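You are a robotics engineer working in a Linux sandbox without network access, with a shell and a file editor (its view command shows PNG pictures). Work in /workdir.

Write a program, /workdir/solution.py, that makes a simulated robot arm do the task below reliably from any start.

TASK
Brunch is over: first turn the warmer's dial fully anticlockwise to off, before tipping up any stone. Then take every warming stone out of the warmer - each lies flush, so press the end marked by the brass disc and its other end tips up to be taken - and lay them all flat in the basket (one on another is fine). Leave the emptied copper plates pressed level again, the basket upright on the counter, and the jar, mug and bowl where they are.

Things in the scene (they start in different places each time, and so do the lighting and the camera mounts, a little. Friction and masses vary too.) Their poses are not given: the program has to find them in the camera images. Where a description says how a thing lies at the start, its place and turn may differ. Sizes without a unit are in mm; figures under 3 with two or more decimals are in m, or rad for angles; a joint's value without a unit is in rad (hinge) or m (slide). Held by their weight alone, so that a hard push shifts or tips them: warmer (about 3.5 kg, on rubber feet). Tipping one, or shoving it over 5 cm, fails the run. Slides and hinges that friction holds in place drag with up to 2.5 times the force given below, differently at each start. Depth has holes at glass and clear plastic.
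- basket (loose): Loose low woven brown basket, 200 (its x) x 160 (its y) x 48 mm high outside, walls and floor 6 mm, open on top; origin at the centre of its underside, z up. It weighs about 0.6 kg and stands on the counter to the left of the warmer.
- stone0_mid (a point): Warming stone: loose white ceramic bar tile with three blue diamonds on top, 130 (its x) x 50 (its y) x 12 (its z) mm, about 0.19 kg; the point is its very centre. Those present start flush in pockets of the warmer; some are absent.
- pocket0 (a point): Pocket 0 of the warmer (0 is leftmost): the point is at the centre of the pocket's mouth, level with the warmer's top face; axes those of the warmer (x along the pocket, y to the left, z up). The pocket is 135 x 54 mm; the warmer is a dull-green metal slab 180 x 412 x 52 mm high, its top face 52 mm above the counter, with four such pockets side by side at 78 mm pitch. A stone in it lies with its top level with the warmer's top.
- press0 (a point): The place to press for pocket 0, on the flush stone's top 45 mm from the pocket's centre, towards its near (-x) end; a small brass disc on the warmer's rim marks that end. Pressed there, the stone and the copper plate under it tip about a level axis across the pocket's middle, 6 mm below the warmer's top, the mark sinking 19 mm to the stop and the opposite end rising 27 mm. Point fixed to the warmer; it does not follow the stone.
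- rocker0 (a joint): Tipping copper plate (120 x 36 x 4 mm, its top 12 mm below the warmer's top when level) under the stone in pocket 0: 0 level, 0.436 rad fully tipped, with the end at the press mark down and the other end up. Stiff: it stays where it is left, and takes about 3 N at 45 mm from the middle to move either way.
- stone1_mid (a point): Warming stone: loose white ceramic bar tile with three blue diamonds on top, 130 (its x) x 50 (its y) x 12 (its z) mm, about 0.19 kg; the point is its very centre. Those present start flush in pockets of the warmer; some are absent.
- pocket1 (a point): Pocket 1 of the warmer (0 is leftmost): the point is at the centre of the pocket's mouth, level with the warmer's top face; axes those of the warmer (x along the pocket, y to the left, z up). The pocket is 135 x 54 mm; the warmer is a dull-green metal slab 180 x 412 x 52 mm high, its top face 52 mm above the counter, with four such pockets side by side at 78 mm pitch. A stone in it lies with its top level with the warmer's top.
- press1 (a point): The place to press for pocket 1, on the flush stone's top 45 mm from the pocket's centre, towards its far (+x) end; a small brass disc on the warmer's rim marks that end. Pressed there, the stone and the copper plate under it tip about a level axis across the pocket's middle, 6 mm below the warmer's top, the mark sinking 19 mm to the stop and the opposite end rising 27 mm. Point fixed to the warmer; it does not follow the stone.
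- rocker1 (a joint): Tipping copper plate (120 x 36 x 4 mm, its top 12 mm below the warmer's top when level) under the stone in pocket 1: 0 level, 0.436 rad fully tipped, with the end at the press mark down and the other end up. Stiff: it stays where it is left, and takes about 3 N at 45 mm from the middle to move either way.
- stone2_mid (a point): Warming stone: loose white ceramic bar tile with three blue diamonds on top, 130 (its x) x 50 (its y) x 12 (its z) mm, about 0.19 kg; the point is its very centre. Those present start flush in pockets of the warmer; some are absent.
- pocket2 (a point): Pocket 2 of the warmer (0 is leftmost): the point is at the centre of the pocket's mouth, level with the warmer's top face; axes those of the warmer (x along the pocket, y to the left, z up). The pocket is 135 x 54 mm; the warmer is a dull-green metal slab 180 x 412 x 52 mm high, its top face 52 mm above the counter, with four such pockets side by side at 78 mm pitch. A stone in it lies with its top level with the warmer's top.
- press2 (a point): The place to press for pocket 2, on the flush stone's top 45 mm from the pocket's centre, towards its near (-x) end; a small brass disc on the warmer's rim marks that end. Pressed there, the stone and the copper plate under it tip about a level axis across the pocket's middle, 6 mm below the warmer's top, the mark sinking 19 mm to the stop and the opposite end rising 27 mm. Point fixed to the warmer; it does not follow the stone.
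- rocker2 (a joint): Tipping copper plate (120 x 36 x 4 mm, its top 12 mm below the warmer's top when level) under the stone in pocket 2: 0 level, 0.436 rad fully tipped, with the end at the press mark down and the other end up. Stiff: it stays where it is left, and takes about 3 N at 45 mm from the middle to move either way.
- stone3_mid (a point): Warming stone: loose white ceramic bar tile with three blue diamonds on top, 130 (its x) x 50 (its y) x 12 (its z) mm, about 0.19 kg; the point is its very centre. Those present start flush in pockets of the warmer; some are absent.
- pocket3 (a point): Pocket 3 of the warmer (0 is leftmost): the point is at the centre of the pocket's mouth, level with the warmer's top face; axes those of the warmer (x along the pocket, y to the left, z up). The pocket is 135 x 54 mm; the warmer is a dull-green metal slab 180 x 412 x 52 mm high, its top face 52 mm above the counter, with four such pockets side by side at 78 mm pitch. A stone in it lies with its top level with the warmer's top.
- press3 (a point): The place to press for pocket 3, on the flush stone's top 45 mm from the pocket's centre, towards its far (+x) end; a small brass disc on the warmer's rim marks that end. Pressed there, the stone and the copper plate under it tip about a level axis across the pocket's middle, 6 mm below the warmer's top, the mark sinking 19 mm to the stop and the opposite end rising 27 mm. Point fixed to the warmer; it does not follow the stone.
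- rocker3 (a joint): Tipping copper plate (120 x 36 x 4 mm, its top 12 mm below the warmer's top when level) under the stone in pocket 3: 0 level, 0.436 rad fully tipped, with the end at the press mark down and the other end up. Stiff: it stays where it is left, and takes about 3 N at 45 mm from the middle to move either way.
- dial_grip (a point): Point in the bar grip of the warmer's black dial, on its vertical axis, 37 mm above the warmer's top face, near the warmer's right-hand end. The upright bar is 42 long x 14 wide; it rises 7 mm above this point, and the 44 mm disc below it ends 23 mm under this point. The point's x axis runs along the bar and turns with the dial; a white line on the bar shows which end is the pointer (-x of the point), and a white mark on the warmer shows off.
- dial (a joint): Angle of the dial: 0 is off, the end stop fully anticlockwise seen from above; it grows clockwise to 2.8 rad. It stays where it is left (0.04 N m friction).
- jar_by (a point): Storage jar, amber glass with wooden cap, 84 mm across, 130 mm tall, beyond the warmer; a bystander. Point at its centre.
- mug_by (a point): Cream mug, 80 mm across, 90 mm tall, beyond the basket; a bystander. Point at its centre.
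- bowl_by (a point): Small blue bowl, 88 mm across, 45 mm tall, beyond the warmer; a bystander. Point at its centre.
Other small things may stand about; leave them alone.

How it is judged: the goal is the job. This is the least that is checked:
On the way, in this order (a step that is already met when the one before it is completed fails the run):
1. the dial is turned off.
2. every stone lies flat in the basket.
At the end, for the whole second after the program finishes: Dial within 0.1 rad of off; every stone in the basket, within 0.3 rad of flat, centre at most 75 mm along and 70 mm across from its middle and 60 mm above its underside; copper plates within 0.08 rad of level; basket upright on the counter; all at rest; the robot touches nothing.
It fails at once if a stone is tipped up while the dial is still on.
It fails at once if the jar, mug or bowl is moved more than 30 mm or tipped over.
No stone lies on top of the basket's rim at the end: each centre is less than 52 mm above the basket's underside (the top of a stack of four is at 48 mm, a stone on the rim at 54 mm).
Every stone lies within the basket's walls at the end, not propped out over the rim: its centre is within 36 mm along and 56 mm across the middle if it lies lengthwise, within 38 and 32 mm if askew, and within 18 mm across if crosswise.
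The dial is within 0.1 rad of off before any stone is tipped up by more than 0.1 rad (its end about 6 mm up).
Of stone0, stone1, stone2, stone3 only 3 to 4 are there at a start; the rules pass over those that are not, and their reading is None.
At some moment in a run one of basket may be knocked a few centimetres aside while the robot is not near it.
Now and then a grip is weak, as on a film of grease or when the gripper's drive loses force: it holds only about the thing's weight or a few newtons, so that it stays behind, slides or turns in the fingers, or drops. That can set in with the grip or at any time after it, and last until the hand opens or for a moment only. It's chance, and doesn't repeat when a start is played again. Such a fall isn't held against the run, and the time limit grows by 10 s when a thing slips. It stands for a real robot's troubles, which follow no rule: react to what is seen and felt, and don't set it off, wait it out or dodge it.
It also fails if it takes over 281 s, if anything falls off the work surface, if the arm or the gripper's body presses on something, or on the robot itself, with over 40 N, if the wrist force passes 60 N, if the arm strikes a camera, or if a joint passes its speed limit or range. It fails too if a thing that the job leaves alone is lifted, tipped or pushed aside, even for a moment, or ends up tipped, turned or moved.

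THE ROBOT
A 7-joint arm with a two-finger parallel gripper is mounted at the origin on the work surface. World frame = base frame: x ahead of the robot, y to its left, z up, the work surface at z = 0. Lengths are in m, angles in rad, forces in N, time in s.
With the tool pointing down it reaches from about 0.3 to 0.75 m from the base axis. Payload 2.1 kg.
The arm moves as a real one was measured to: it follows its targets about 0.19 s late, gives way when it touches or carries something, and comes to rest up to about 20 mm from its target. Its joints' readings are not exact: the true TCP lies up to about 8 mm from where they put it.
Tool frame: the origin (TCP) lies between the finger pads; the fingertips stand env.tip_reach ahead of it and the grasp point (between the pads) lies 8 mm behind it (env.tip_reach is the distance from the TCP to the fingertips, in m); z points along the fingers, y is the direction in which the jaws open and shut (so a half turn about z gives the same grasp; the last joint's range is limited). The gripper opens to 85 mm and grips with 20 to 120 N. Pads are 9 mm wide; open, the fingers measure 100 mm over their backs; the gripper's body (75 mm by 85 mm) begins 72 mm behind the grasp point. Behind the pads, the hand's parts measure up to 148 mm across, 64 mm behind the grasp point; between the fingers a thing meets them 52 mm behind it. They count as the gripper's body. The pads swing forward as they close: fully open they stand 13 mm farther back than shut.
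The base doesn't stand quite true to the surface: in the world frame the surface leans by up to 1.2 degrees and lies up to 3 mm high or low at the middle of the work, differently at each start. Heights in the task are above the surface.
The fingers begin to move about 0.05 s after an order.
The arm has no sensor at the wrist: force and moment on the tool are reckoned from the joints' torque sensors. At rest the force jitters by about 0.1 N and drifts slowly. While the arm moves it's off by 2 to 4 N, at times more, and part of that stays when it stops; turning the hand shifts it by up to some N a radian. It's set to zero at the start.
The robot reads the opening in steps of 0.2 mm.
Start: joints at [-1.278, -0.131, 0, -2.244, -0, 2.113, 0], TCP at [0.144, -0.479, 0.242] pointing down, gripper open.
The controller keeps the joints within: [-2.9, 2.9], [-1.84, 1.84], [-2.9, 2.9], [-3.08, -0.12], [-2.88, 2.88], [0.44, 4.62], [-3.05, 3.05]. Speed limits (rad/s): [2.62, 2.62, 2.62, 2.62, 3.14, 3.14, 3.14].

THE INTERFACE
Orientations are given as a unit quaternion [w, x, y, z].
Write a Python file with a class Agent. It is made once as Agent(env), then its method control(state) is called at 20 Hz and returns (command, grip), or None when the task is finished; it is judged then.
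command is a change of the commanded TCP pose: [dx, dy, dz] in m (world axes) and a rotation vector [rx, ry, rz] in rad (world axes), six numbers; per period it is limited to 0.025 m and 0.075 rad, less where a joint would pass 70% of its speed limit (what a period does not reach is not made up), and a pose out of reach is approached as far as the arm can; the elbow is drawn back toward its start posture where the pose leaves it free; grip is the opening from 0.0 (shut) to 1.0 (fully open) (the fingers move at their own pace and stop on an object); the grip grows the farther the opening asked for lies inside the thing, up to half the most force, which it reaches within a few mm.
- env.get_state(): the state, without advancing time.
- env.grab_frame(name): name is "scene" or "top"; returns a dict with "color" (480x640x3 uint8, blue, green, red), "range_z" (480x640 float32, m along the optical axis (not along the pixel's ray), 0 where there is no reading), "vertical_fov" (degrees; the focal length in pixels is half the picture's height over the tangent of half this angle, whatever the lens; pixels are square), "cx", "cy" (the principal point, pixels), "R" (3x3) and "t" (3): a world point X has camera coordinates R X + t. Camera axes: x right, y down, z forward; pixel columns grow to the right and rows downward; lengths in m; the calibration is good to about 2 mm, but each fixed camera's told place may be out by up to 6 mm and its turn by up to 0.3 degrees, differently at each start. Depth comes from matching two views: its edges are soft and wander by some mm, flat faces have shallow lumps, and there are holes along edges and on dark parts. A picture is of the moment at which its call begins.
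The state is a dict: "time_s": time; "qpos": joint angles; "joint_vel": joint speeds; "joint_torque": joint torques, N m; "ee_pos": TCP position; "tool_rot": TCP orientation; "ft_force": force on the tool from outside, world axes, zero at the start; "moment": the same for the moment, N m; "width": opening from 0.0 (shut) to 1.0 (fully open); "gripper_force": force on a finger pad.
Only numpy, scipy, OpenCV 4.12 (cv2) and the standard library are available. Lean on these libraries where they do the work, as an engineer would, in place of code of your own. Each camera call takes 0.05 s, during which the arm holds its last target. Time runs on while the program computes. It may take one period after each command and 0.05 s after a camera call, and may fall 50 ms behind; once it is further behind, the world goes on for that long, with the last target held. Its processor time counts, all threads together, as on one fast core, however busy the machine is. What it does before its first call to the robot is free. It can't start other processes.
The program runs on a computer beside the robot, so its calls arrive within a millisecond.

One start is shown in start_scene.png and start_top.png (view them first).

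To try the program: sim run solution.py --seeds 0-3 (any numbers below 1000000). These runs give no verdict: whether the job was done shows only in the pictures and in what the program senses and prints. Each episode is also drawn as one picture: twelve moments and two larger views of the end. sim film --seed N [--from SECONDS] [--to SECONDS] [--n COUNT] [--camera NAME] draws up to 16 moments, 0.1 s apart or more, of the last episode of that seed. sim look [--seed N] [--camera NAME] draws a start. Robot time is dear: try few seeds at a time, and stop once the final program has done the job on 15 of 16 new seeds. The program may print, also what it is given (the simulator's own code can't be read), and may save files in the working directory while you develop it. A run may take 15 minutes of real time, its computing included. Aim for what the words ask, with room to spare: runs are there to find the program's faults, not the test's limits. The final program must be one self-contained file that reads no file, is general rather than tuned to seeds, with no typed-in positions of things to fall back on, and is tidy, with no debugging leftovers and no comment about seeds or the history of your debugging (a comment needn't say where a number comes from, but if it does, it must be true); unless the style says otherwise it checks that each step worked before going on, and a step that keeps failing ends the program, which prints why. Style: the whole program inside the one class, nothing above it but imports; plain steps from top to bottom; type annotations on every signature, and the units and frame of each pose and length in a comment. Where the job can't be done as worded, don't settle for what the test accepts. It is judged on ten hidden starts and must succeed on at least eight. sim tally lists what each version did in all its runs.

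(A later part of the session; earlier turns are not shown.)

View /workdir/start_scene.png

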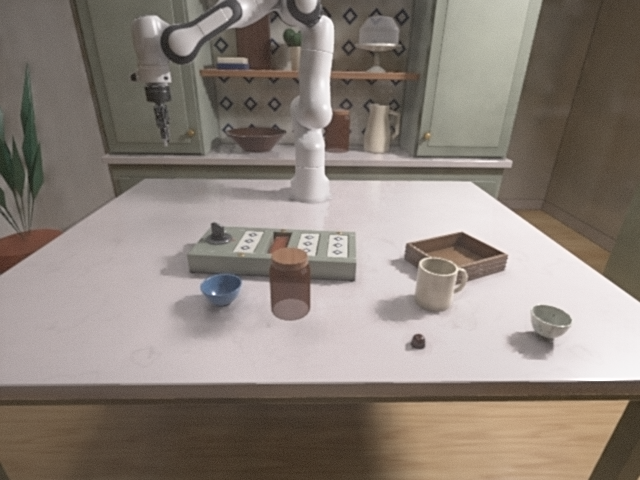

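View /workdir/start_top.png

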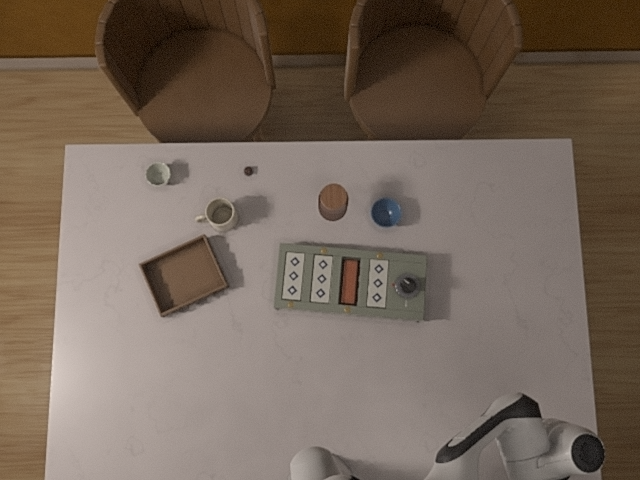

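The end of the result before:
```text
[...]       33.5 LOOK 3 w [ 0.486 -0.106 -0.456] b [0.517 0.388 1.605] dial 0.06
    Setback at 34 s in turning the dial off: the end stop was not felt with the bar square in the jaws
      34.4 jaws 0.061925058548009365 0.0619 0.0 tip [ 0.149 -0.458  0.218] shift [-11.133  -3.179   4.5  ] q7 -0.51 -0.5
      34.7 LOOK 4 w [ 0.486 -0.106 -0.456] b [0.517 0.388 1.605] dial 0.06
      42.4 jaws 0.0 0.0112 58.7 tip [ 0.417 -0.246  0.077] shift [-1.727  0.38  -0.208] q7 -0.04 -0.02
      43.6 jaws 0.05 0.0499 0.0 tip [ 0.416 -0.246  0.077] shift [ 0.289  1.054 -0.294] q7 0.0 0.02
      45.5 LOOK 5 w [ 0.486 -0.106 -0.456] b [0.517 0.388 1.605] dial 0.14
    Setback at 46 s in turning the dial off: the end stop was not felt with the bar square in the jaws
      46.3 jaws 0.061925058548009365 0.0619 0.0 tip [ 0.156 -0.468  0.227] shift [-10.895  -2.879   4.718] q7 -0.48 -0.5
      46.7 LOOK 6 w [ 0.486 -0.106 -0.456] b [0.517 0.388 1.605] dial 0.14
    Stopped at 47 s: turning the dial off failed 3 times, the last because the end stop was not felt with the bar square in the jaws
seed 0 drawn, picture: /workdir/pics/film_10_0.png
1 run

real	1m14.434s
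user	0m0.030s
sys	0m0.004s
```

```bash
cd /workdir/dev; cat > pl.py <<'E'
import pickle,sys,numpy as np
from scipy.spatial.transform import Rotation as R
np.set_printoptions(precision=1,suppress=True,linewidth=220,floatmode='fixed')
f=open(f'/workdir/dev/{sys.argv[1]}/log.pkl','rb'); a,b,k=float(sys.argv[2]),float(sys.argv[3]),int(sys.argv[4]); i=0
while True:
    try: st,tip,tg,op=pickle.load(f)
    except EOFError: break
    if a<=st['time_s']<=b:
        i+=1
        if i%k==0:
            e=R.from_quat(np.roll(st['tool_rot'],-1)).as_euler('xyz')
            print(f"{st['time_s']:.2f}",tip*1e3,'e',(tg[:3]-tip)*1e3,f"yaw {tg[5]:.3f} {e[2]:.3f} p {tg[4]:.2f} {-e[1]:.2f} F",st['ft_force'],f"t7 {st['joint_torque'][6]:.2f} w {st['width']*85:.1f} g {st['gripper_force']:.1f}")
E
python3 pl.py r202126 2.5 7 2; echo; python3 pl.py r202126 8.5 11 2; echo;python3 pl.py r202126 24.5 32 3; echo; python3 pl.py r202126 42 43.7 1
```

```text
2.58 [ 352.5 -262.7  172.3] e [  7.3  34.4 -40.8] yaw -0.455 -0.569 p 0.00 -0.03 F [-4.8 -0.4  0.9] t7 -0.17 w 0.0 g 0.0
2.67 [ 361.7 -238.1  160.0] e [ -1.9   9.8 -53.3] yaw -0.455 -0.505 p 0.00 -0.02 F [-4.9  1.1  0.5] t7 -0.11 w 0.0 g 0.0
2.77 [ 362.5 -226.7  143.1] e [ -2.7  -1.6 -56.5] yaw -0.455 -0.478 p 0.00 -0.02 F [-6.4  0.7  0.5] t7 -0.15 w 0.0 g 0.0
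2.88 [ 359.2 -224.2  122.5] e [  0.6  -4.1 -45.1] yaw -0.455 -0.472 p 0.00 -0.01 F [-6.8 -1.0  0.1] t7 -0.15 w 0.0 g 0.0
2.98 [ 356.0 -223.9  101.3] e [  3.8  -4.4 -25.3] yaw -0.455 -0.472 p 0.00 -0.01 F [-6.5 -0.2 -0.6] t7 -0.13 w 0.0 g 0.0
3.08 [ 353.8 -224.2   85.0] e [ 6.0 -4.1 -9.0] yaw -0.455 -0.473 p 0.00 -0.01 F [-5.5 -0.7 -1.6] t7 -0.17 w 0.0 g 0.0
3.17 [ 353.1 -224.8   76.4] e [ 6.7 -3.5 -0.4] yaw -0.455 -0.474 p 0.00 -0.02 F [-6.3 -1.6 -1.1] t7 -0.16 w 0.0 g 0.0
3.27 [ 353.0 -225.1   73.7] e [ 6.8 -3.2  2.3] yaw -0.455 -0.474 p 0.00 -0.02 F [-6.4 -1.5 -0.1] t7 -0.11 w 0.0 g 0.0
3.38 [ 353.6 -225.1   73.8] e [ 6.2 -3.2  2.2] yaw -0.455 -0.473 p 0.00 -0.02 F [-6.7 -1.7  0.4] t7 -0.07 w 0.0 g 0.0
3.48 [ 354.1 -224.8   73.9] e [ 5.7 -3.5  2.1] yaw -0.455 -0.471 p 0.00 -0.02 F [-7.1 -1.3  0.3] t7 0.00 w 0.0 g 0.0
3.58 [ 354.8 -225.0   74.4] e [ 5.0 -3.3  1.6] yaw -0.455 -0.469 p 0.00 -0.02 F [-7.6 -1.0 -0.2] t7 0.07 w 0.0 g 0.0
3.67 [ 356.4 -226.0   75.6] e [ 3.4 -2.3  0.4] yaw -0.455 -0.466 p 0.00 -0.01 F [-7.6 -0.9 -0.8] t7 0.09 w 0.0 g 0.0
3.77 [ 358.2 -227.5   77.1] e [ 1.6 -0.9 -1.1] yaw -0.455 -0.464 p 0.00 -0.01 F [-7.5 -1.2 -1.1] t7 0.10 w 0.0 g 0.0
3.88 [ 359.8 -228.8   78.4] e [-0.0  0.4 -2.4] yaw -0.455 -0.461 p 0.00 -0.01 F [-7.5 -1.4 -1.0] t7 0.13 w 0.0 g 0.0
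3.98 [ 360.7 -229.5   79.2] e [-0.9  1.2 -3.2] yaw -0.455 -0.459 p 0.00 -0.00 F [-7.7 -1.1 -0.9] t7 0.19 w 0.0 g 0.0
4.08 [ 360.7 -229.5   79.1] e [-0.9  1.2 -3.1] yaw -0.455 -0.457 p 0.00 -0.00 F [-7.9 -0.7 -0.7] t7 0.20 w 0.0 g 0.0
4.17 [ 360.6 -229.2   78.4] e [-0.8  0.9 -2.4] yaw -0.455 -0.455 p 0.00 -0.01 F [-7.6 -0.7 -0.5] t7 0.19 w 0.0 g 0.0
4.28 [ 360.5 -228.9   77.4] e [-0.7  0.5 -1.4] yaw -0.455 -0.454 p 0.00 -0.01 F [-7.0 -0.9 -0.4] t7 0.21 w 0.0 g 0.0
4.38 [ 360.5 -228.6   76.3] e [-0.7  0.3 -1.6] yaw -0.455 -0.453 p 0.00 -0.01 F [-7.3 -1.1 -0.8] t7 0.25 w 0.0 g 0.0
4.47 [ 360.5 -228.5   75.3] e [-0.7  0.2 -3.1] yaw -0.455 -0.452 p 0.00 -0.01 F [-7.1 -1.1 -0.7] t7 0.27 w 0.0 g 0.0
4.58 [ 360.7 -228.7   74.4] e [-0.9  0.4 -4.6] yaw -0.455 -0.451 p 0.00 -0.01 F [-7.2 -1.2 -0.3] t7 0.31 w 0.0 g 0.0
4.67 [ 360.9 -228.9   72.9] e [-1.1  0.6 -5.6] yaw -0.455 -0.451 p 0.00 -0.01 F [-7.6 -1.0 -0.3] t7 0.37 w 0.0 g 0.0
4.78 [ 361.1 -229.2   70.8] e [-1.3  0.9 -6.1] yaw -0.455 -0.450 p 0.00 -0.01 F [-7.4 -1.5 -0.0] t7 0.40 w 0.0 g 0.0
4.88 [ 361.2 -229.4   68.4] e [-1.3  1.1 -6.1] yaw -0.455 -0.449 p 0.00 -0.01 F [-7.5 -1.4 -0.2] t7 0.48 w 0.0 g 0.0
4.97 [ 361.2 -229.5   65.8] e [-1.4  1.2 -6.1] yaw -0.455 -0.448 p 0.00 -0.01 F [-7.6 -1.2 -0.7] t7 0.53 w 0.0 g 0.0
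5.08 [ 361.1 -229.5   63.2] e [-1.3  1.1 -6.0] yaw -0.455 -0.447 p 0.00 -0.01 F [-7.2 -1.7 -0.1] t7 0.59 w 0.0 g 0.0
5.17 [ 360.7 -229.2   60.6] e [-0.9  0.9 -5.9] yaw -0.455 -0.447 p 0.00 -0.01 F [-7.9 -1.8  0.3] t7 0.60 w 0.0 g 0.0
5.28 [ 360.2 -228.9   58.0] e [-0.4  0.5 -5.8] yaw -0.455 -0.448 p 0.00 -0.01 F [-7.5 -1.9  0.4] t7 0.59 w 0.0 g 0.0
5.38 [ 359.7 -228.4   55.5] e [ 0.1  0.1 -5.8] yaw -0.455 -0.449 p 0.00 -0.01 F [-7.4 -1.2  0.5] t7 0.60 w 0.0 g 0.2
5.47 [ 359.8 -228.5   55.3] e [ 0.0  0.2 -3.4] yaw -0.455 -0.451 p 0.00 -0.01 F [-9.9  0.4  8.9] t7 0.60 w -0.0 g 4.3
5.58 [ 359.8 -228.5   55.3] e [0.0 0.0 4.2] yaw -0.455 -0.452 p 0.00 -0.01 F [-9.8  0.1  8.7] t7 0.55 w -0.0 g 4.3
5.67 [ 359.9 -228.5   55.4] e [-0.0  0.0 10.6] yaw -0.455 -0.452 p 0.00 -0.01 F [-9.4 -0.1  5.4] t7 0.55 w -0.0 g 2.6
5.78 [ 360.0 -228.6   55.6] e [-0.1  0.0 11.8] yaw -0.455 -0.452 p 0.00 -0.01 F [-7.2 -1.4  0.1] t7 0.56 w -0.0 g 0.0
5.88 [ 360.4 -228.9   53.1] e [-2.4  1.2 12.2] yaw -0.455 -0.452 p 0.00 -0.00 F [-7.1 -1.1 -0.5] t7 0.53 w 0.0 g 0.0
5.97 [ 361.1 -229.5   54.6] e [-16.0   8.1  14.4] yaw -0.455 -0.452 p 0.00 -0.00 F [-7.1 -1.4 -0.6] t7 0.50 w 0.0 g 0.0
6.08 [ 361.5 -230.1   56.2] e [-38.8  19.8  15.5] yaw -0.455 -0.453 p 0.00 0.00 F [-6.4 -1.0 -1.2] t7 0.44 w 0.0 g 0.0
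6.17 [ 355.9 -228.3   57.4] e [-46.7  24.7  14.6] yaw -0.455 -0.455 p 0.00 0.00 F [-4.8 -1.6 -0.7] t7 0.13 w 0.0 g 0.0
6.28 [ 341.6 -222.5   58.3] e [-34.4  20.0  13.7] yaw -0.455 -0.460 p 0.00 -0.00 F [-5.7 -1.3 -1.2] t7 -0.08 w 0.0 g 0.0
6.38 [ 325.9 -215.5   59.8] e [-18.7  13.0   9.7] yaw -0.455 -0.465 p 0.00 -0.01 F [-6.1 -0.8 -0.7] t7 -0.10 w 0.0 g 0.0
6.47 [ 316.1 -210.6   62.2] e [-8.9  8.0 -4.0] yaw -0.455 -0.466 p 0.00 -0.01 F [-7.2 -0.6  0.0] t7 -0.04 w 0.0 g 0.0
6.58 [ 311.2 -207.5   63.3] e [ -4.0   4.9 -18.8] yaw -0.455 -0.465 p 0.00 -0.00 F [-6.8 -1.1  0.3] t7 0.02 w 0.0 g 0.0
6.67 [ 308.7 -205.4   60.1] e [ -1.4   2.9 -20.8] yaw -0.455 -0.464 p 0.00 -0.00 F [-6.9 -0.6  0.8] t7 0.06 w 0.0 g 0.0
6.78 [ 307.1 -204.1   52.9] e [  0.2   1.5 -13.9] yaw -0.455 -0.464 p 0.00 -0.00 F [-7.5 -0.6 -0.0] t7 0.11 w 0.0 g 0.0
6.88 [ 305.4 -202.7   44.9] e [ 1.9  0.1 -5.9] yaw -0.455 -0.464 p 0.00 -0.00 F [-7.6 -0.0 -0.8] t7 0.13 w 0.0 g 0.0
6.97 [ 304.6 -202.0   39.4] e [ 2.7 -0.6 -0.4] yaw -0.455 -0.465 p 0.00 -0.01 F [-7.5 -0.6  0.2] t7 0.04 w 0.0 g 0.0

8.57 [ 308.0 -203.2   38.3] e [0.4 0.1 0.7] yaw -0.455 -0.455 p 0.00 -0.01 F [-6.2 -0.9 -0.4] t7 -0.16 w 0.0 g 0.0
8.68 [ 307.7 -203.1   38.9] e [ 2.9 -1.1  0.1] yaw -0.455 -0.455 p 0.00 -0.01 F [-6.4 -1.0 -0.5] t7 -0.18 w 0.0 g 0.0
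8.78 [ 307.9 -203.1   39.4] e [ 5.0 -2.2 -0.4] yaw -0.455 -0.455 p 0.00 -0.01 F [-6.1 -1.0 -0.6] t7 -0.14 w 0.0 g 0.0
8.88 [ 308.2 -202.9   39.5] e [ 7.0 -3.5 -0.5] yaw -0.455 -0.454 p 0.00 -0.01 F [-6.4 -0.9 -0.7] t7 -0.11 w 0.0 g 0.0
8.97 [ 308.5 -202.7   39.6] e [ 8.9 -4.9 -0.6] yaw -0.455 -0.453 p 0.00 -0.01 F [-6.6 -1.3 -0.6] t7 -0.08 w 0.0 g 0.0
9.07 [ 309.5 -202.9   40.1] e [10.1 -5.7 -1.1] yaw -0.455 -0.453 p 0.00 -0.00 F [-7.4 -1.5 -0.7] t7 -0.03 w 0.0 g 0.0
9.18 [ 311.3 -203.8   41.1] e [10.6 -5.9 -2.1] yaw -0.455 -0.452 p 0.00 -0.00 F [-7.3 -0.9 -0.4] t7 0.01 w 0.0 g 0.0
9.28 [ 313.1 -204.9   42.4] e [11.1 -5.9 -3.4] yaw -0.455 -0.452 p 0.00 0.00 F [-7.6 -0.9  0.3] t7 0.02 w 0.0 g 0.0
9.38 [ 314.9 -206.0   43.4] e [11.5 -5.9 -4.4] yaw -0.455 -0.452 p 0.00 0.00 F [-7.0 -0.7 -0.2] t7 0.07 w 0.0 g 0.0
9.47 [ 316.7 -207.1   43.5] e [11.9 -5.9 -4.5] yaw -0.455 -0.452 p 0.00 0.00 F [-7.2 -1.2 -0.5] t7 0.08 w 0.0 g 0.0
9.57 [ 318.5 -208.1   42.6] e [12.3 -6.0 -3.6] yaw -0.455 -0.452 p 0.00 0.00 F [-7.6 -1.1 -0.3] t7 0.12 w 0.0 g 0.0
9.68 [ 320.3 -208.9   41.0] e [12.7 -6.3 -2.0] yaw -0.455 -0.451 p 0.00 -0.00 F [-7.8 -2.1  0.1] t7 0.12 w 0.0 g 0.0
9.78 [ 322.3 -209.9   39.3] e [13.0 -6.4 -0.3] yaw -0.455 -0.451 p 0.00 -0.00 F [-7.6 -2.2 -0.0] t7 0.15 w 0.0 g 0.0
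9.88 [ 324.5 -211.0   37.8] e [13.0 -6.5  1.2] yaw -0.455 -0.450 p 0.00 -0.01 F [-7.3 -1.8  0.3] t7 0.20 w 0.0 g 0.0
9.97 [ 325.0 -211.2   37.3] e [ 9.4 -4.6  1.4] yaw -0.455 -0.451 p 0.00 -0.01 F [-11.3  -0.2   6.1] t7 0.23 w -0.0 g 2.8
10.07 [ 324.8 -211.2   37.5] e [-0.7  0.4  0.5] yaw -0.455 -0.451 p 0.00 -0.02 F [-10.5  -0.8   3.9] t7 0.25 w -0.0 g 1.9
10.18 [ 324.7 -211.1   37.3] e [-9.0  4.5  0.0] yaw -0.455 -0.451 p 0.00 -0.02 F [-9.2 -0.7  5.1] t7 0.18 w -0.0 g 1.7
10.28 [ 322.3 -210.0   35.9] e [-8.0  4.1  1.3] yaw -0.455 -0.452 p 0.00 -0.02 F [-6.2 -3.1  1.0] t7 0.03 w 0.0 g 0.0
10.38 [ 320.3 -209.1   32.7] e [-2.2  1.4  7.0] yaw -0.455 -0.454 p 0.00 -0.03 F [-6.7 -1.6  0.6] t7 0.00 w 0.0 g 0.0
10.47 [ 315.9 -206.9   30.3] e [ 2.5 -2.3 21.0] yaw -0.455 -0.456 p 0.00 -0.04 F [-6.4 -0.7 -0.3] t7 0.03 w 0.0 g 0.0
10.57 [ 315.1 -206.7   30.8] e [  5.6 -15.7  35.1] yaw -0.455 -0.457 p 0.00 -0.04 F [-7.0 -0.6 -0.8] t7 0.07 w 0.0 g 0.0
10.68 [ 316.4 -208.7   35.9] e [  8.4 -44.6  35.8] yaw -0.455 -0.459 p 0.00 -0.03 F [-6.8 -0.3 -1.4] t7 -0.21 w 0.0 g 0.0
10.78 [ 318.2 -215.3   46.3] e [  9.2 -66.9  25.7] yaw -0.455 -0.462 p 0.00 -0.02 F [-8.0  1.2 -0.5] t7 -0.19 w 0.0 g 0.0
10.88 [ 322.8 -233.6   59.2] e [  5.1 -59.2  12.8] yaw -0.455 -0.463 p 0.00 -0.01 F [-7.3  1.0 -0.4] t7 -0.12 w 0.0 g 0.0
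10.97 [ 325.2 -258.9   69.8] e [  2.7 -34.5   1.7] yaw -0.455 -0.467 p 0.00 0.00 F [-6.0 -1.4 -0.2] t7 -0.09 w 0.0 g 0.0

24.61 [ 411.9 -248.8  166.6] e [  5.7   2.6 -51.9] yaw -2.317 -2.253 p 0.00 0.01 F [ 6.8 -2.8  1.2] t7 0.29 w 49.9 g 0.0
24.76 [ 413.8 -242.0  139.7] e [  3.9  -4.2 -28.7] yaw -2.317 -2.292 p 0.00 0.01 F [ 4.7 -4.1 -0.8] t7 0.40 w 49.9 g 0.0
24.91 [ 411.9 -241.7  118.9] e [ 5.8 -4.4 -7.9] yaw -2.317 -2.306 p 0.00 0.00 F [ 5.1 -4.7 -0.8] t7 0.46 w 49.9 g 0.0
25.06 [ 412.2 -244.3  112.3] e [ 5.5 -1.8 -1.3] yaw -2.317 -2.312 p 0.00 -0.00 F [ 5.9 -5.4 -0.4] t7 0.47 w 49.9 g 0.0
25.21 [ 413.3 -246.0  110.8] e [ 4.3 -0.1  0.2] yaw -2.317 -2.315 p 0.00 -0.00 F [ 5.5 -4.7 -0.8] t7 0.50 w 49.9 g 0.0
25.36 [ 415.6 -246.3  110.9] e [2.0 0.2 0.1] yaw -2.317 -2.316 p 0.00 -0.01 F [ 5.5 -4.8 -1.1] t7 0.46 w 49.9 g 0.0
25.51 [ 418.4 -246.4  111.3] e [-0.7  0.2 -2.8] yaw -2.317 -2.316 p 0.00 -0.01 F [ 5.5 -5.1 -0.2] t7 0.42 w 49.9 g 0.0
25.66 [ 419.7 -246.5  110.9] e [-2.0  0.3 -9.9] yaw -2.317 -2.316 p 0.00 -0.01 F [ 5.7 -5.1  0.1] t7 0.47 w 49.9 g 0.0
25.81 [ 419.9 -246.8  107.2] e [ -2.3   0.6 -13.7] yaw -2.317 -2.317 p 0.00 -0.01 F [ 5.5 -5.1  1.1] t7 0.42 w 49.9 g 0.0
25.96 [ 420.3 -247.4  100.5] e [ -2.6   1.2 -14.5] yaw -2.317 -2.318 p 0.00 -0.01 F [ 6.2 -5.7  1.1] t7 0.43 w 49.9 g 0.0
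26.11 [ 420.5 -247.7   92.7] e [ -2.8   1.6 -14.2] yaw -2.317 -2.320 p 0.00 -0.01 F [ 6.4 -5.4  1.3] t7 0.41 w 49.9 g 0.0
26.26 [ 419.8 -247.3   84.7] e [-2.2  1.1 -8.7] yaw -2.317 -2.320 p 0.00 -0.01 F [ 5.8 -5.7 -0.1] t7 0.38 w 49.9 g 0.0
26.41 [ 418.4 -246.1   78.1] e [-0.8 -0.1 -2.1] yaw -2.317 -2.320 p 0.00 -0.01 F [ 5.1 -5.9 -0.6] t7 0.30 w 49.9 g 0.0
26.56 [ 417.6 -245.5   76.1] e [ 0.0 -0.6 -0.1] yaw -2.317 -2.320 p 0.00 -0.01 F [ 5.4 -5.8 -0.2] t7 0.30 w 49.9 g 0.0
26.71 [ 417.9 -245.7   76.1] e [-0.3 -0.4 -0.1] yaw -2.317 -2.320 p 0.00 -0.01 F [ 5.3 -6.1 -0.4] t7 0.28 w 44.0 g 0.0
26.86 [ 418.0 -245.9   76.1] e [-0.4 -0.2 -0.1] yaw -2.317 -2.320 p 0.00 -0.01 F [ 5.2 -6.3 -0.3] t7 0.31 w 21.7 g 0.0
27.01 [ 420.1 -247.9   76.8] e [-2.5  1.8 -0.8] yaw -2.317 -2.319 p 0.00 -0.01 F [ 4.8 -4.6  3.6] t7 0.29 w 11.2 g 59.3
27.16 [ 420.2 -247.9   76.8] e [-2.5  1.8 -0.8] yaw -2.291 -2.319 p 0.00 -0.01 F [ 4.6 -5.1  3.5] t7 0.28 w 11.2 g 59.3
27.31 [ 420.2 -247.9   76.8] e [-2.6  1.7 -0.8] yaw -2.180 -2.317 p 0.00 -0.01 F [ 4.3 -5.7  3.3] t7 -0.53 w 11.2 g 59.3
27.46 [ 420.2 -247.9   76.8] e [-2.5  1.7 -0.8] yaw -2.044 -2.261 p 0.00 -0.01 F [ 4.0 -4.4  4.4] t7 -0.50 w 11.2 g 59.3
27.61 [ 420.2 -247.9   76.8] e [-2.5  1.8 -0.8] yaw -1.907 -2.147 p 0.00 -0.01 F [ 3.0 -2.5  4.7] t7 -0.46 w 11.2 g 59.4
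27.76 [ 420.2 -247.9   76.8] e [-2.5  1.8 -0.8] yaw -1.771 -2.016 p 0.00 -0.01 F [ 1.8 -1.9  4.5] t7 -0.47 w 11.2 g 59.4
27.91 [ 420.1 -248.0   76.8] e [-2.5  1.8 -0.8] yaw -1.634 -1.879 p 0.00 -0.01 F [ 1.2 -0.1  5.6] t7 -0.46 w 11.2 g 59.4
28.06 [ 420.0 -248.0   76.8] e [-2.4  1.8 -0.8] yaw -1.498 -1.740 p 0.00 -0.01 F [0.6 0.4 5.6] t7 -0.47 w 11.2 g 59.5
28.21 [ 420.0 -248.0   76.8] e [-2.4  1.9 -0.8] yaw -1.361 -1.602 p 0.00 -0.01 F [-0.9  1.6  5.3] t7 -0.47 w 11.2 g 59.5
28.36 [ 419.9 -248.0   76.8] e [-2.3  1.9 -0.8] yaw -1.225 -1.464 p 0.00 -0.01 F [-1.0  1.5  6.3] t7 -0.48 w 11.2 g 59.5
28.51 [ 419.9 -248.0   76.8] e [-2.2  1.9 -0.8] yaw -1.088 -1.326 p 0.00 -0.01 F [-1.7  1.4  6.1] t7 -0.50 w 11.2 g 59.5
28.66 [ 419.8 -248.1   76.8] e [-2.1  1.9 -0.8] yaw -0.952 -1.189 p 0.00 -0.01 F [-1.9  2.4  5.7] t7 -0.42 w 11.2 g 59.5
28.81 [ 419.7 -248.1   76.8] e [-2.1  2.0 -0.8] yaw -0.815 -1.053 p 0.00 -0.01 F [-3.9  3.0  5.2] t7 -0.38 w 11.2 g 59.6
28.96 [ 419.6 -248.2   76.7] e [-2.0  2.0 -0.7] yaw -0.680 -0.916 p 0.00 -0.01 F [-4.7  1.2  5.4] t7 -0.42 w 11.2 g 59.6
29.11 [ 419.6 -248.2   76.7] e [-1.9  2.1 -0.7] yaw -0.590 -0.780 p 0.00 -0.00 F [-5.4  0.0  4.5] t7 -0.40 w 11.2 g 59.6
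29.26 [ 419.6 -248.3   76.8] e [-1.9  2.1 -0.8] yaw -0.577 -0.666 p 0.00 -0.00 F [-5.5  0.3  3.5] t7 -0.19 w 11.2 g 59.6
29.41 [ 419.6 -248.3   76.8] e [-1.9  2.1 -0.8] yaw -0.577 -0.611 p 0.00 -0.00 F [-5.9 -0.2  3.2] t7 -0.21 w 11.2 g 59.5
29.56 [ 419.6 -248.3   76.8] e [-1.9  2.1 -0.8] yaw -0.569 -0.595 p 0.00 -0.00 F [-6.2  0.1  3.0] t7 -0.25 w 11.2 g 59.5
29.71 [ 419.5 -248.3   76.7] e [-1.9  2.1 -0.7] yaw -0.545 -0.587 p 0.00 -0.00 F [-5.7  0.1  2.8] t7 -0.29 w 11.2 g 59.5
29.86 [ 419.5 -248.3   76.8] e [-1.9  2.1 -0.8] yaw -0.521 -0.570 p 0.00 -0.00 F [-5.8  0.4  3.0] t7 -0.23 w 11.2 g 59.5
30.01 [ 419.5 -248.3   76.7] e [-1.9  2.1 -0.7] yaw -0.497 -0.548 p 0.00 -0.00 F [-5.9  0.3  3.1] t7 -0.23 w 11.2 g 59.5
30.16 [ 419.5 -248.3   76.7] e [-1.9  2.1 -0.7] yaw -0.473 -0.525 p 0.00 0.00 F [-5.6  0.1  3.3] t7 -0.23 w 11.2 g 59.5
30.31 [ 419.5 -248.3   76.7] e [-1.9  2.1 -0.7] yaw -0.449 -0.501 p 0.00 0.00 F [-5.5 -0.3  3.4] t7 -0.24 w 11.2 g 59.5
30.46 [ 419.5 -248.2   76.7] e [-1.8  2.1 -0.7] yaw -0.425 -0.477 p 0.00 0.00 F [-5.1 -1.0  3.9] t7 -0.28 w 11.2 g 59.6
30.61 [ 419.4 -248.2   76.7] e [-1.8  2.1 -0.7] yaw -0.401 -0.454 p 0.00 0.00 F [-5.0 -1.4  4.6] t7 -0.25 w 11.2 g 59.6
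30.76 [ 419.4 -248.2   76.7] e [-1.8  2.0 -0.7] yaw -0.377 -0.430 p 0.00 0.00 F [-5.3 -2.0  5.1] t7 -0.22 w 11.2 g 59.6
30.91 [ 419.4 -248.1   76.7] e [-1.7  2.0 -0.7] yaw -0.353 -0.406 p 0.00 0.00 F [-4.8 -3.2  4.9] t7 -0.22 w 11.2 g 59.6
31.06 [ 419.3 -248.1   76.7] e [-1.7  1.9 -0.7] yaw -0.329 -0.386 p 0.00 0.00 F [-4.2 -4.1  4.1] t7 -0.46 w 11.2 g 60.1
31.21 [ 419.3 -248.0   76.6] e [-1.6  1.9 -0.6] yaw -0.321 -0.369 p 0.00 0.00 F [-3.4 -4.7  3.6] t7 -0.60 w 11.2 g 61.0
31.36 [ 414.2 -242.1   71.8] e [ 3.4 -4.0  4.2] yaw -0.321 -0.345 p 0.00 -0.01 F [-7.1 -2.0  0.2] t7 -0.12 w 31.9 g 0.0
31.51 [ 408.8 -237.6   67.2] e [ 8.8 -8.5  8.8] yaw -0.321 -0.336 p 0.00 -0.02 F [-7.6 -1.7 -0.0] t7 -0.11 w 49.9 g 0.0
31.66 [ 408.1 -237.3   66.7] e [ 9.6 -8.8 10.3] yaw -0.321 -0.334 p 0.00 -0.02 F [-7.6 -2.1  0.4] t7 -0.13 w 49.9 g 0.0
31.81 [ 407.9 -237.6   66.7] e [ 9.7 -8.6 14.3] yaw -0.321 -0.333 p 0.00 -0.02 F [-7.6 -1.9  0.5] t7 -0.10 w 49.9 g 0.0
31.96 [ 408.4 -238.1   67.9] e [ 9.2 -8.1 14.5] yaw -0.321 -0.333 p 0.00 -0.02 F [-7.4 -1.8 -0.2] t7 -0.10 w 49.9 g 0.0

42.00 [ 416.5 -245.7   76.7] e [ 1.2 -0.4 -0.7] yaw -0.516 -0.517 p 0.00 -0.01 F [-5.9 -0.3 -0.4] t7 0.27 w 44.0 g 0.0
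42.05 [ 416.3 -245.6   76.6] e [ 1.5 -0.6 -0.6] yaw -0.516 -0.517 p 0.00 -0.01 F [-6.0 -0.3 -0.9] t7 0.25 w 36.6 g 0.0
42.10 [ 416.1 -245.5   76.5] e [ 1.6 -0.7 -0.5] yaw -0.516 -0.517 p 0.00 -0.01 F [-5.8 -0.5 -0.8] t7 0.27 w 29.2 g 0.0
42.15 [ 416.0 -245.4   76.4] e [ 1.7 -0.7 -0.4] yaw -0.516 -0.517 p 0.00 -0.01 F [-5.9 -0.4 -0.8] t7 0.28 w 21.7 g 0.0
42.20 [ 415.9 -245.5   76.4] e [ 1.8 -0.6 -0.4] yaw -0.516 -0.517 p 0.00 -0.01 F [-11.3  -6.3   2.6] t7 0.25 w 14.3 g 5.6
42.25 [ 415.5 -246.0   76.8] e [ 2.2 -0.1 -0.8] yaw -0.516 -0.517 p 0.00 -0.01 F [-4.0  1.5 -2.5] t7 0.29 w 11.2 g 58.8
42.30 [ 415.6 -245.8   76.7] e [ 2.2 -0.3 -0.7] yaw -0.516 -0.517 p 0.00 -0.01 F [-5.4 -2.1 -2.0] t7 0.24 w 11.2 g 58.7
42.35 [ 415.6 -245.8   76.7] e [ 2.2 -0.3 -0.7] yaw -0.518 -0.517 p 0.00 -0.01 F [-5.4 -2.2 -1.8] t7 0.29 w 11.2 g 58.7
42.40 [ 415.5 -245.9   76.7] e [ 2.2 -0.3 -0.7] yaw -0.524 -0.517 p 0.00 -0.01 F [-4.9 -1.3 -1.8] t7 0.28 w 11.2 g 58.7
42.45 [ 415.5 -245.8   76.7] e [ 2.2 -0.3 -0.7] yaw -0.536 -0.517 p 0.00 -0.01 F [-5.2 -2.1 -1.8] t7 0.30 w 11.2 g 58.7
42.50 [ 415.5 -245.9   76.7] e [ 2.2 -0.3 -0.7] yaw -0.550 -0.517 p 0.00 -0.01 F [-5.0 -1.6 -1.9] t7 0.42 w 11.2 g 58.7
42.55 [ 415.5 -245.9   76.7] e [ 2.2 -0.3 -0.7] yaw -0.564 -0.517 p 0.00 -0.01 F [-4.9 -1.5 -1.6] t7 0.63 w 11.2 g 58.7
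42.60 [ 415.5 -245.9   76.7] e [ 2.2 -0.3 -0.7] yaw -0.572 -0.519 p 0.00 -0.01 F [-4.8 -1.6 -1.8] t7 0.70 w 11.2 g 58.8
42.65 [ 415.6 -245.8   76.7] e [ 2.2 -0.3 -0.7] yaw -0.576 -0.525 p 0.00 -0.01 F [-4.6 -1.5 -1.8] t7 0.67 w 11.2 g 58.8
42.70 [ 415.6 -245.8   76.7] e [ 2.2 -0.4 -0.7] yaw -0.576 -0.533 p 0.00 -0.01 F [-4.2 -1.5 -1.9] t7 0.60 w 11.2 g 58.8
42.75 [ 415.6 -245.8   76.7] e [ 2.1 -0.4 -0.7] yaw -0.576 -0.542 p 0.00 -0.01 F [-4.4 -1.3 -1.7] t7 0.57 w 11.2 g 58.8
42.80 [ 415.6 -245.7   76.7] e [ 2.1 -0.4 -0.7] yaw -0.576 -0.549 p 0.00 -0.01 F [-4.4 -0.9 -1.5] t7 0.59 w 11.2 g 58.8
42.85 [ 415.6 -245.7   76.7] e [ 2.1 -0.5 -0.7] yaw -0.576 -0.554 p 0.00 -0.01 F [-4.3 -1.0 -1.1] t7 0.61 w 11.2 g 58.8
42.90 [ 415.6 -245.7   76.7] e [ 2.1 -0.5 -0.7] yaw -0.576 -0.557 p 0.00 -0.01 F [-4.3 -0.8 -1.3] t7 0.61 w 11.2 g 58.8
42.95 [ 415.6 -245.7   76.7] e [ 2.1 -0.5 -0.7] yaw -0.576 -0.559 p 0.00 -0.01 F [-4.3 -1.0 -1.0] t7 0.61 w 11.2 g 58.8
43.00 [ 415.6 -245.7   76.7] e [ 2.1 -0.5 -0.7] yaw -0.568 -0.561 p 0.00 -0.01 F [-4.4 -1.0 -1.2] t7 0.61 w 11.2 g 58.8
43.05 [ 415.6 -245.7   76.7] e [ 2.1 -0.5 -0.7] yaw -0.560 -0.562 p 0.00 -0.01 F [-4.3 -0.9 -1.2] t7 0.61 w 11.2 g 58.8
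43.10 [ 415.7 -245.7   76.7] e [ 2.1 -0.5 -0.7] yaw -0.552 -0.562 p 0.00 -0.01 F [-4.4 -1.2 -1.1] t7 0.52 w 11.2 g 58.8
43.15 [ 415.7 -245.7   76.7] e [ 2.1 -0.5 -0.7] yaw -0.552 -0.562 p 0.00 -0.01 F [-4.5 -1.3 -1.0] t7 0.30 w 11.2 g 58.8
43.20 [ 415.7 -245.6   76.7] e [ 2.1 -0.5 -0.7] yaw -0.552 -0.562 p 0.00 -0.01 F [-4.7 -1.4 -1.1] t7 0.11 w 11.2 g 58.8
43.25 [ 415.5 -245.5   76.5] e [ 2.3 -0.6 -0.5] yaw -0.552 -0.562 p 0.00 -0.01 F [-5.6 -0.4 -0.5] t7 0.03 w 17.1 g 0.0
43.30 [ 415.5 -245.4   76.4] e [ 2.2 -0.8 -0.4] yaw -0.552 -0.562 p 0.00 -0.01 F [-5.5 -0.3  0.1] t7 0.05 w 24.6 g 0.0
43.35 [ 415.6 -245.2   76.4] e [ 2.1 -1.0 -0.4] yaw -0.552 -0.561 p 0.00 -0.01 F [-5.7  0.0 -0.1] t7 0.05 w 32.0 g 0.0
43.40 [ 415.7 -245.0   76.4] e [ 2.0 -1.2 -0.4] yaw -0.552 -0.561 p 0.00 -0.01 F [-5.5 -0.3 -0.1] t7 0.08 w 39.6 g 0.0
43.45 [ 415.8 -244.8   76.4] e [ 1.9 -1.4 -0.4] yaw -0.552 -0.560 p 0.00 -0.01 F [-5.9 -0.1 -0.2] t7 0.05 w 47.0 g 0.0
43.50 [ 415.9 -244.7   76.4] e [ 1.8 -1.5 -0.4] yaw -0.552 -0.560 p 0.00 -0.01 F [-5.7 -0.2 -0.2] t7 0.09 w 49.9 g 0.0
43.55 [ 415.9 -244.6   76.4] e [ 1.8 -1.5 -0.4] yaw -0.552 -0.560 p 0.00 -0.01 F [-6.0 -0.2 -0.3] t7 0.12 w 49.9 g 0.0
43.60 [ 415.9 -244.6   76.4] e [ 1.8 -1.6 -0.2] yaw -0.552 -0.560 p 0.00 -0.01 F [-6.1 -0.2 -0.2] t7 0.08 w 49.9 g 0.0
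43.65 [ 415.9 -244.6   76.4] e [ 1.8 -1.5  0.5] yaw -0.552 -0.560 p 0.00 -0.01 F [-6.1 -0.1 -0.2] t7 0.06 w 49.9 g 0.0
43.70 [ 415.9 -244.7   76.4] e [ 1.8 -1.5  1.8] yaw -0.552 -0.560 p 0.00 -0.01 F [-6.1 -0.1 -0.2] t7 0.08 w 49.9 g 0.0
```

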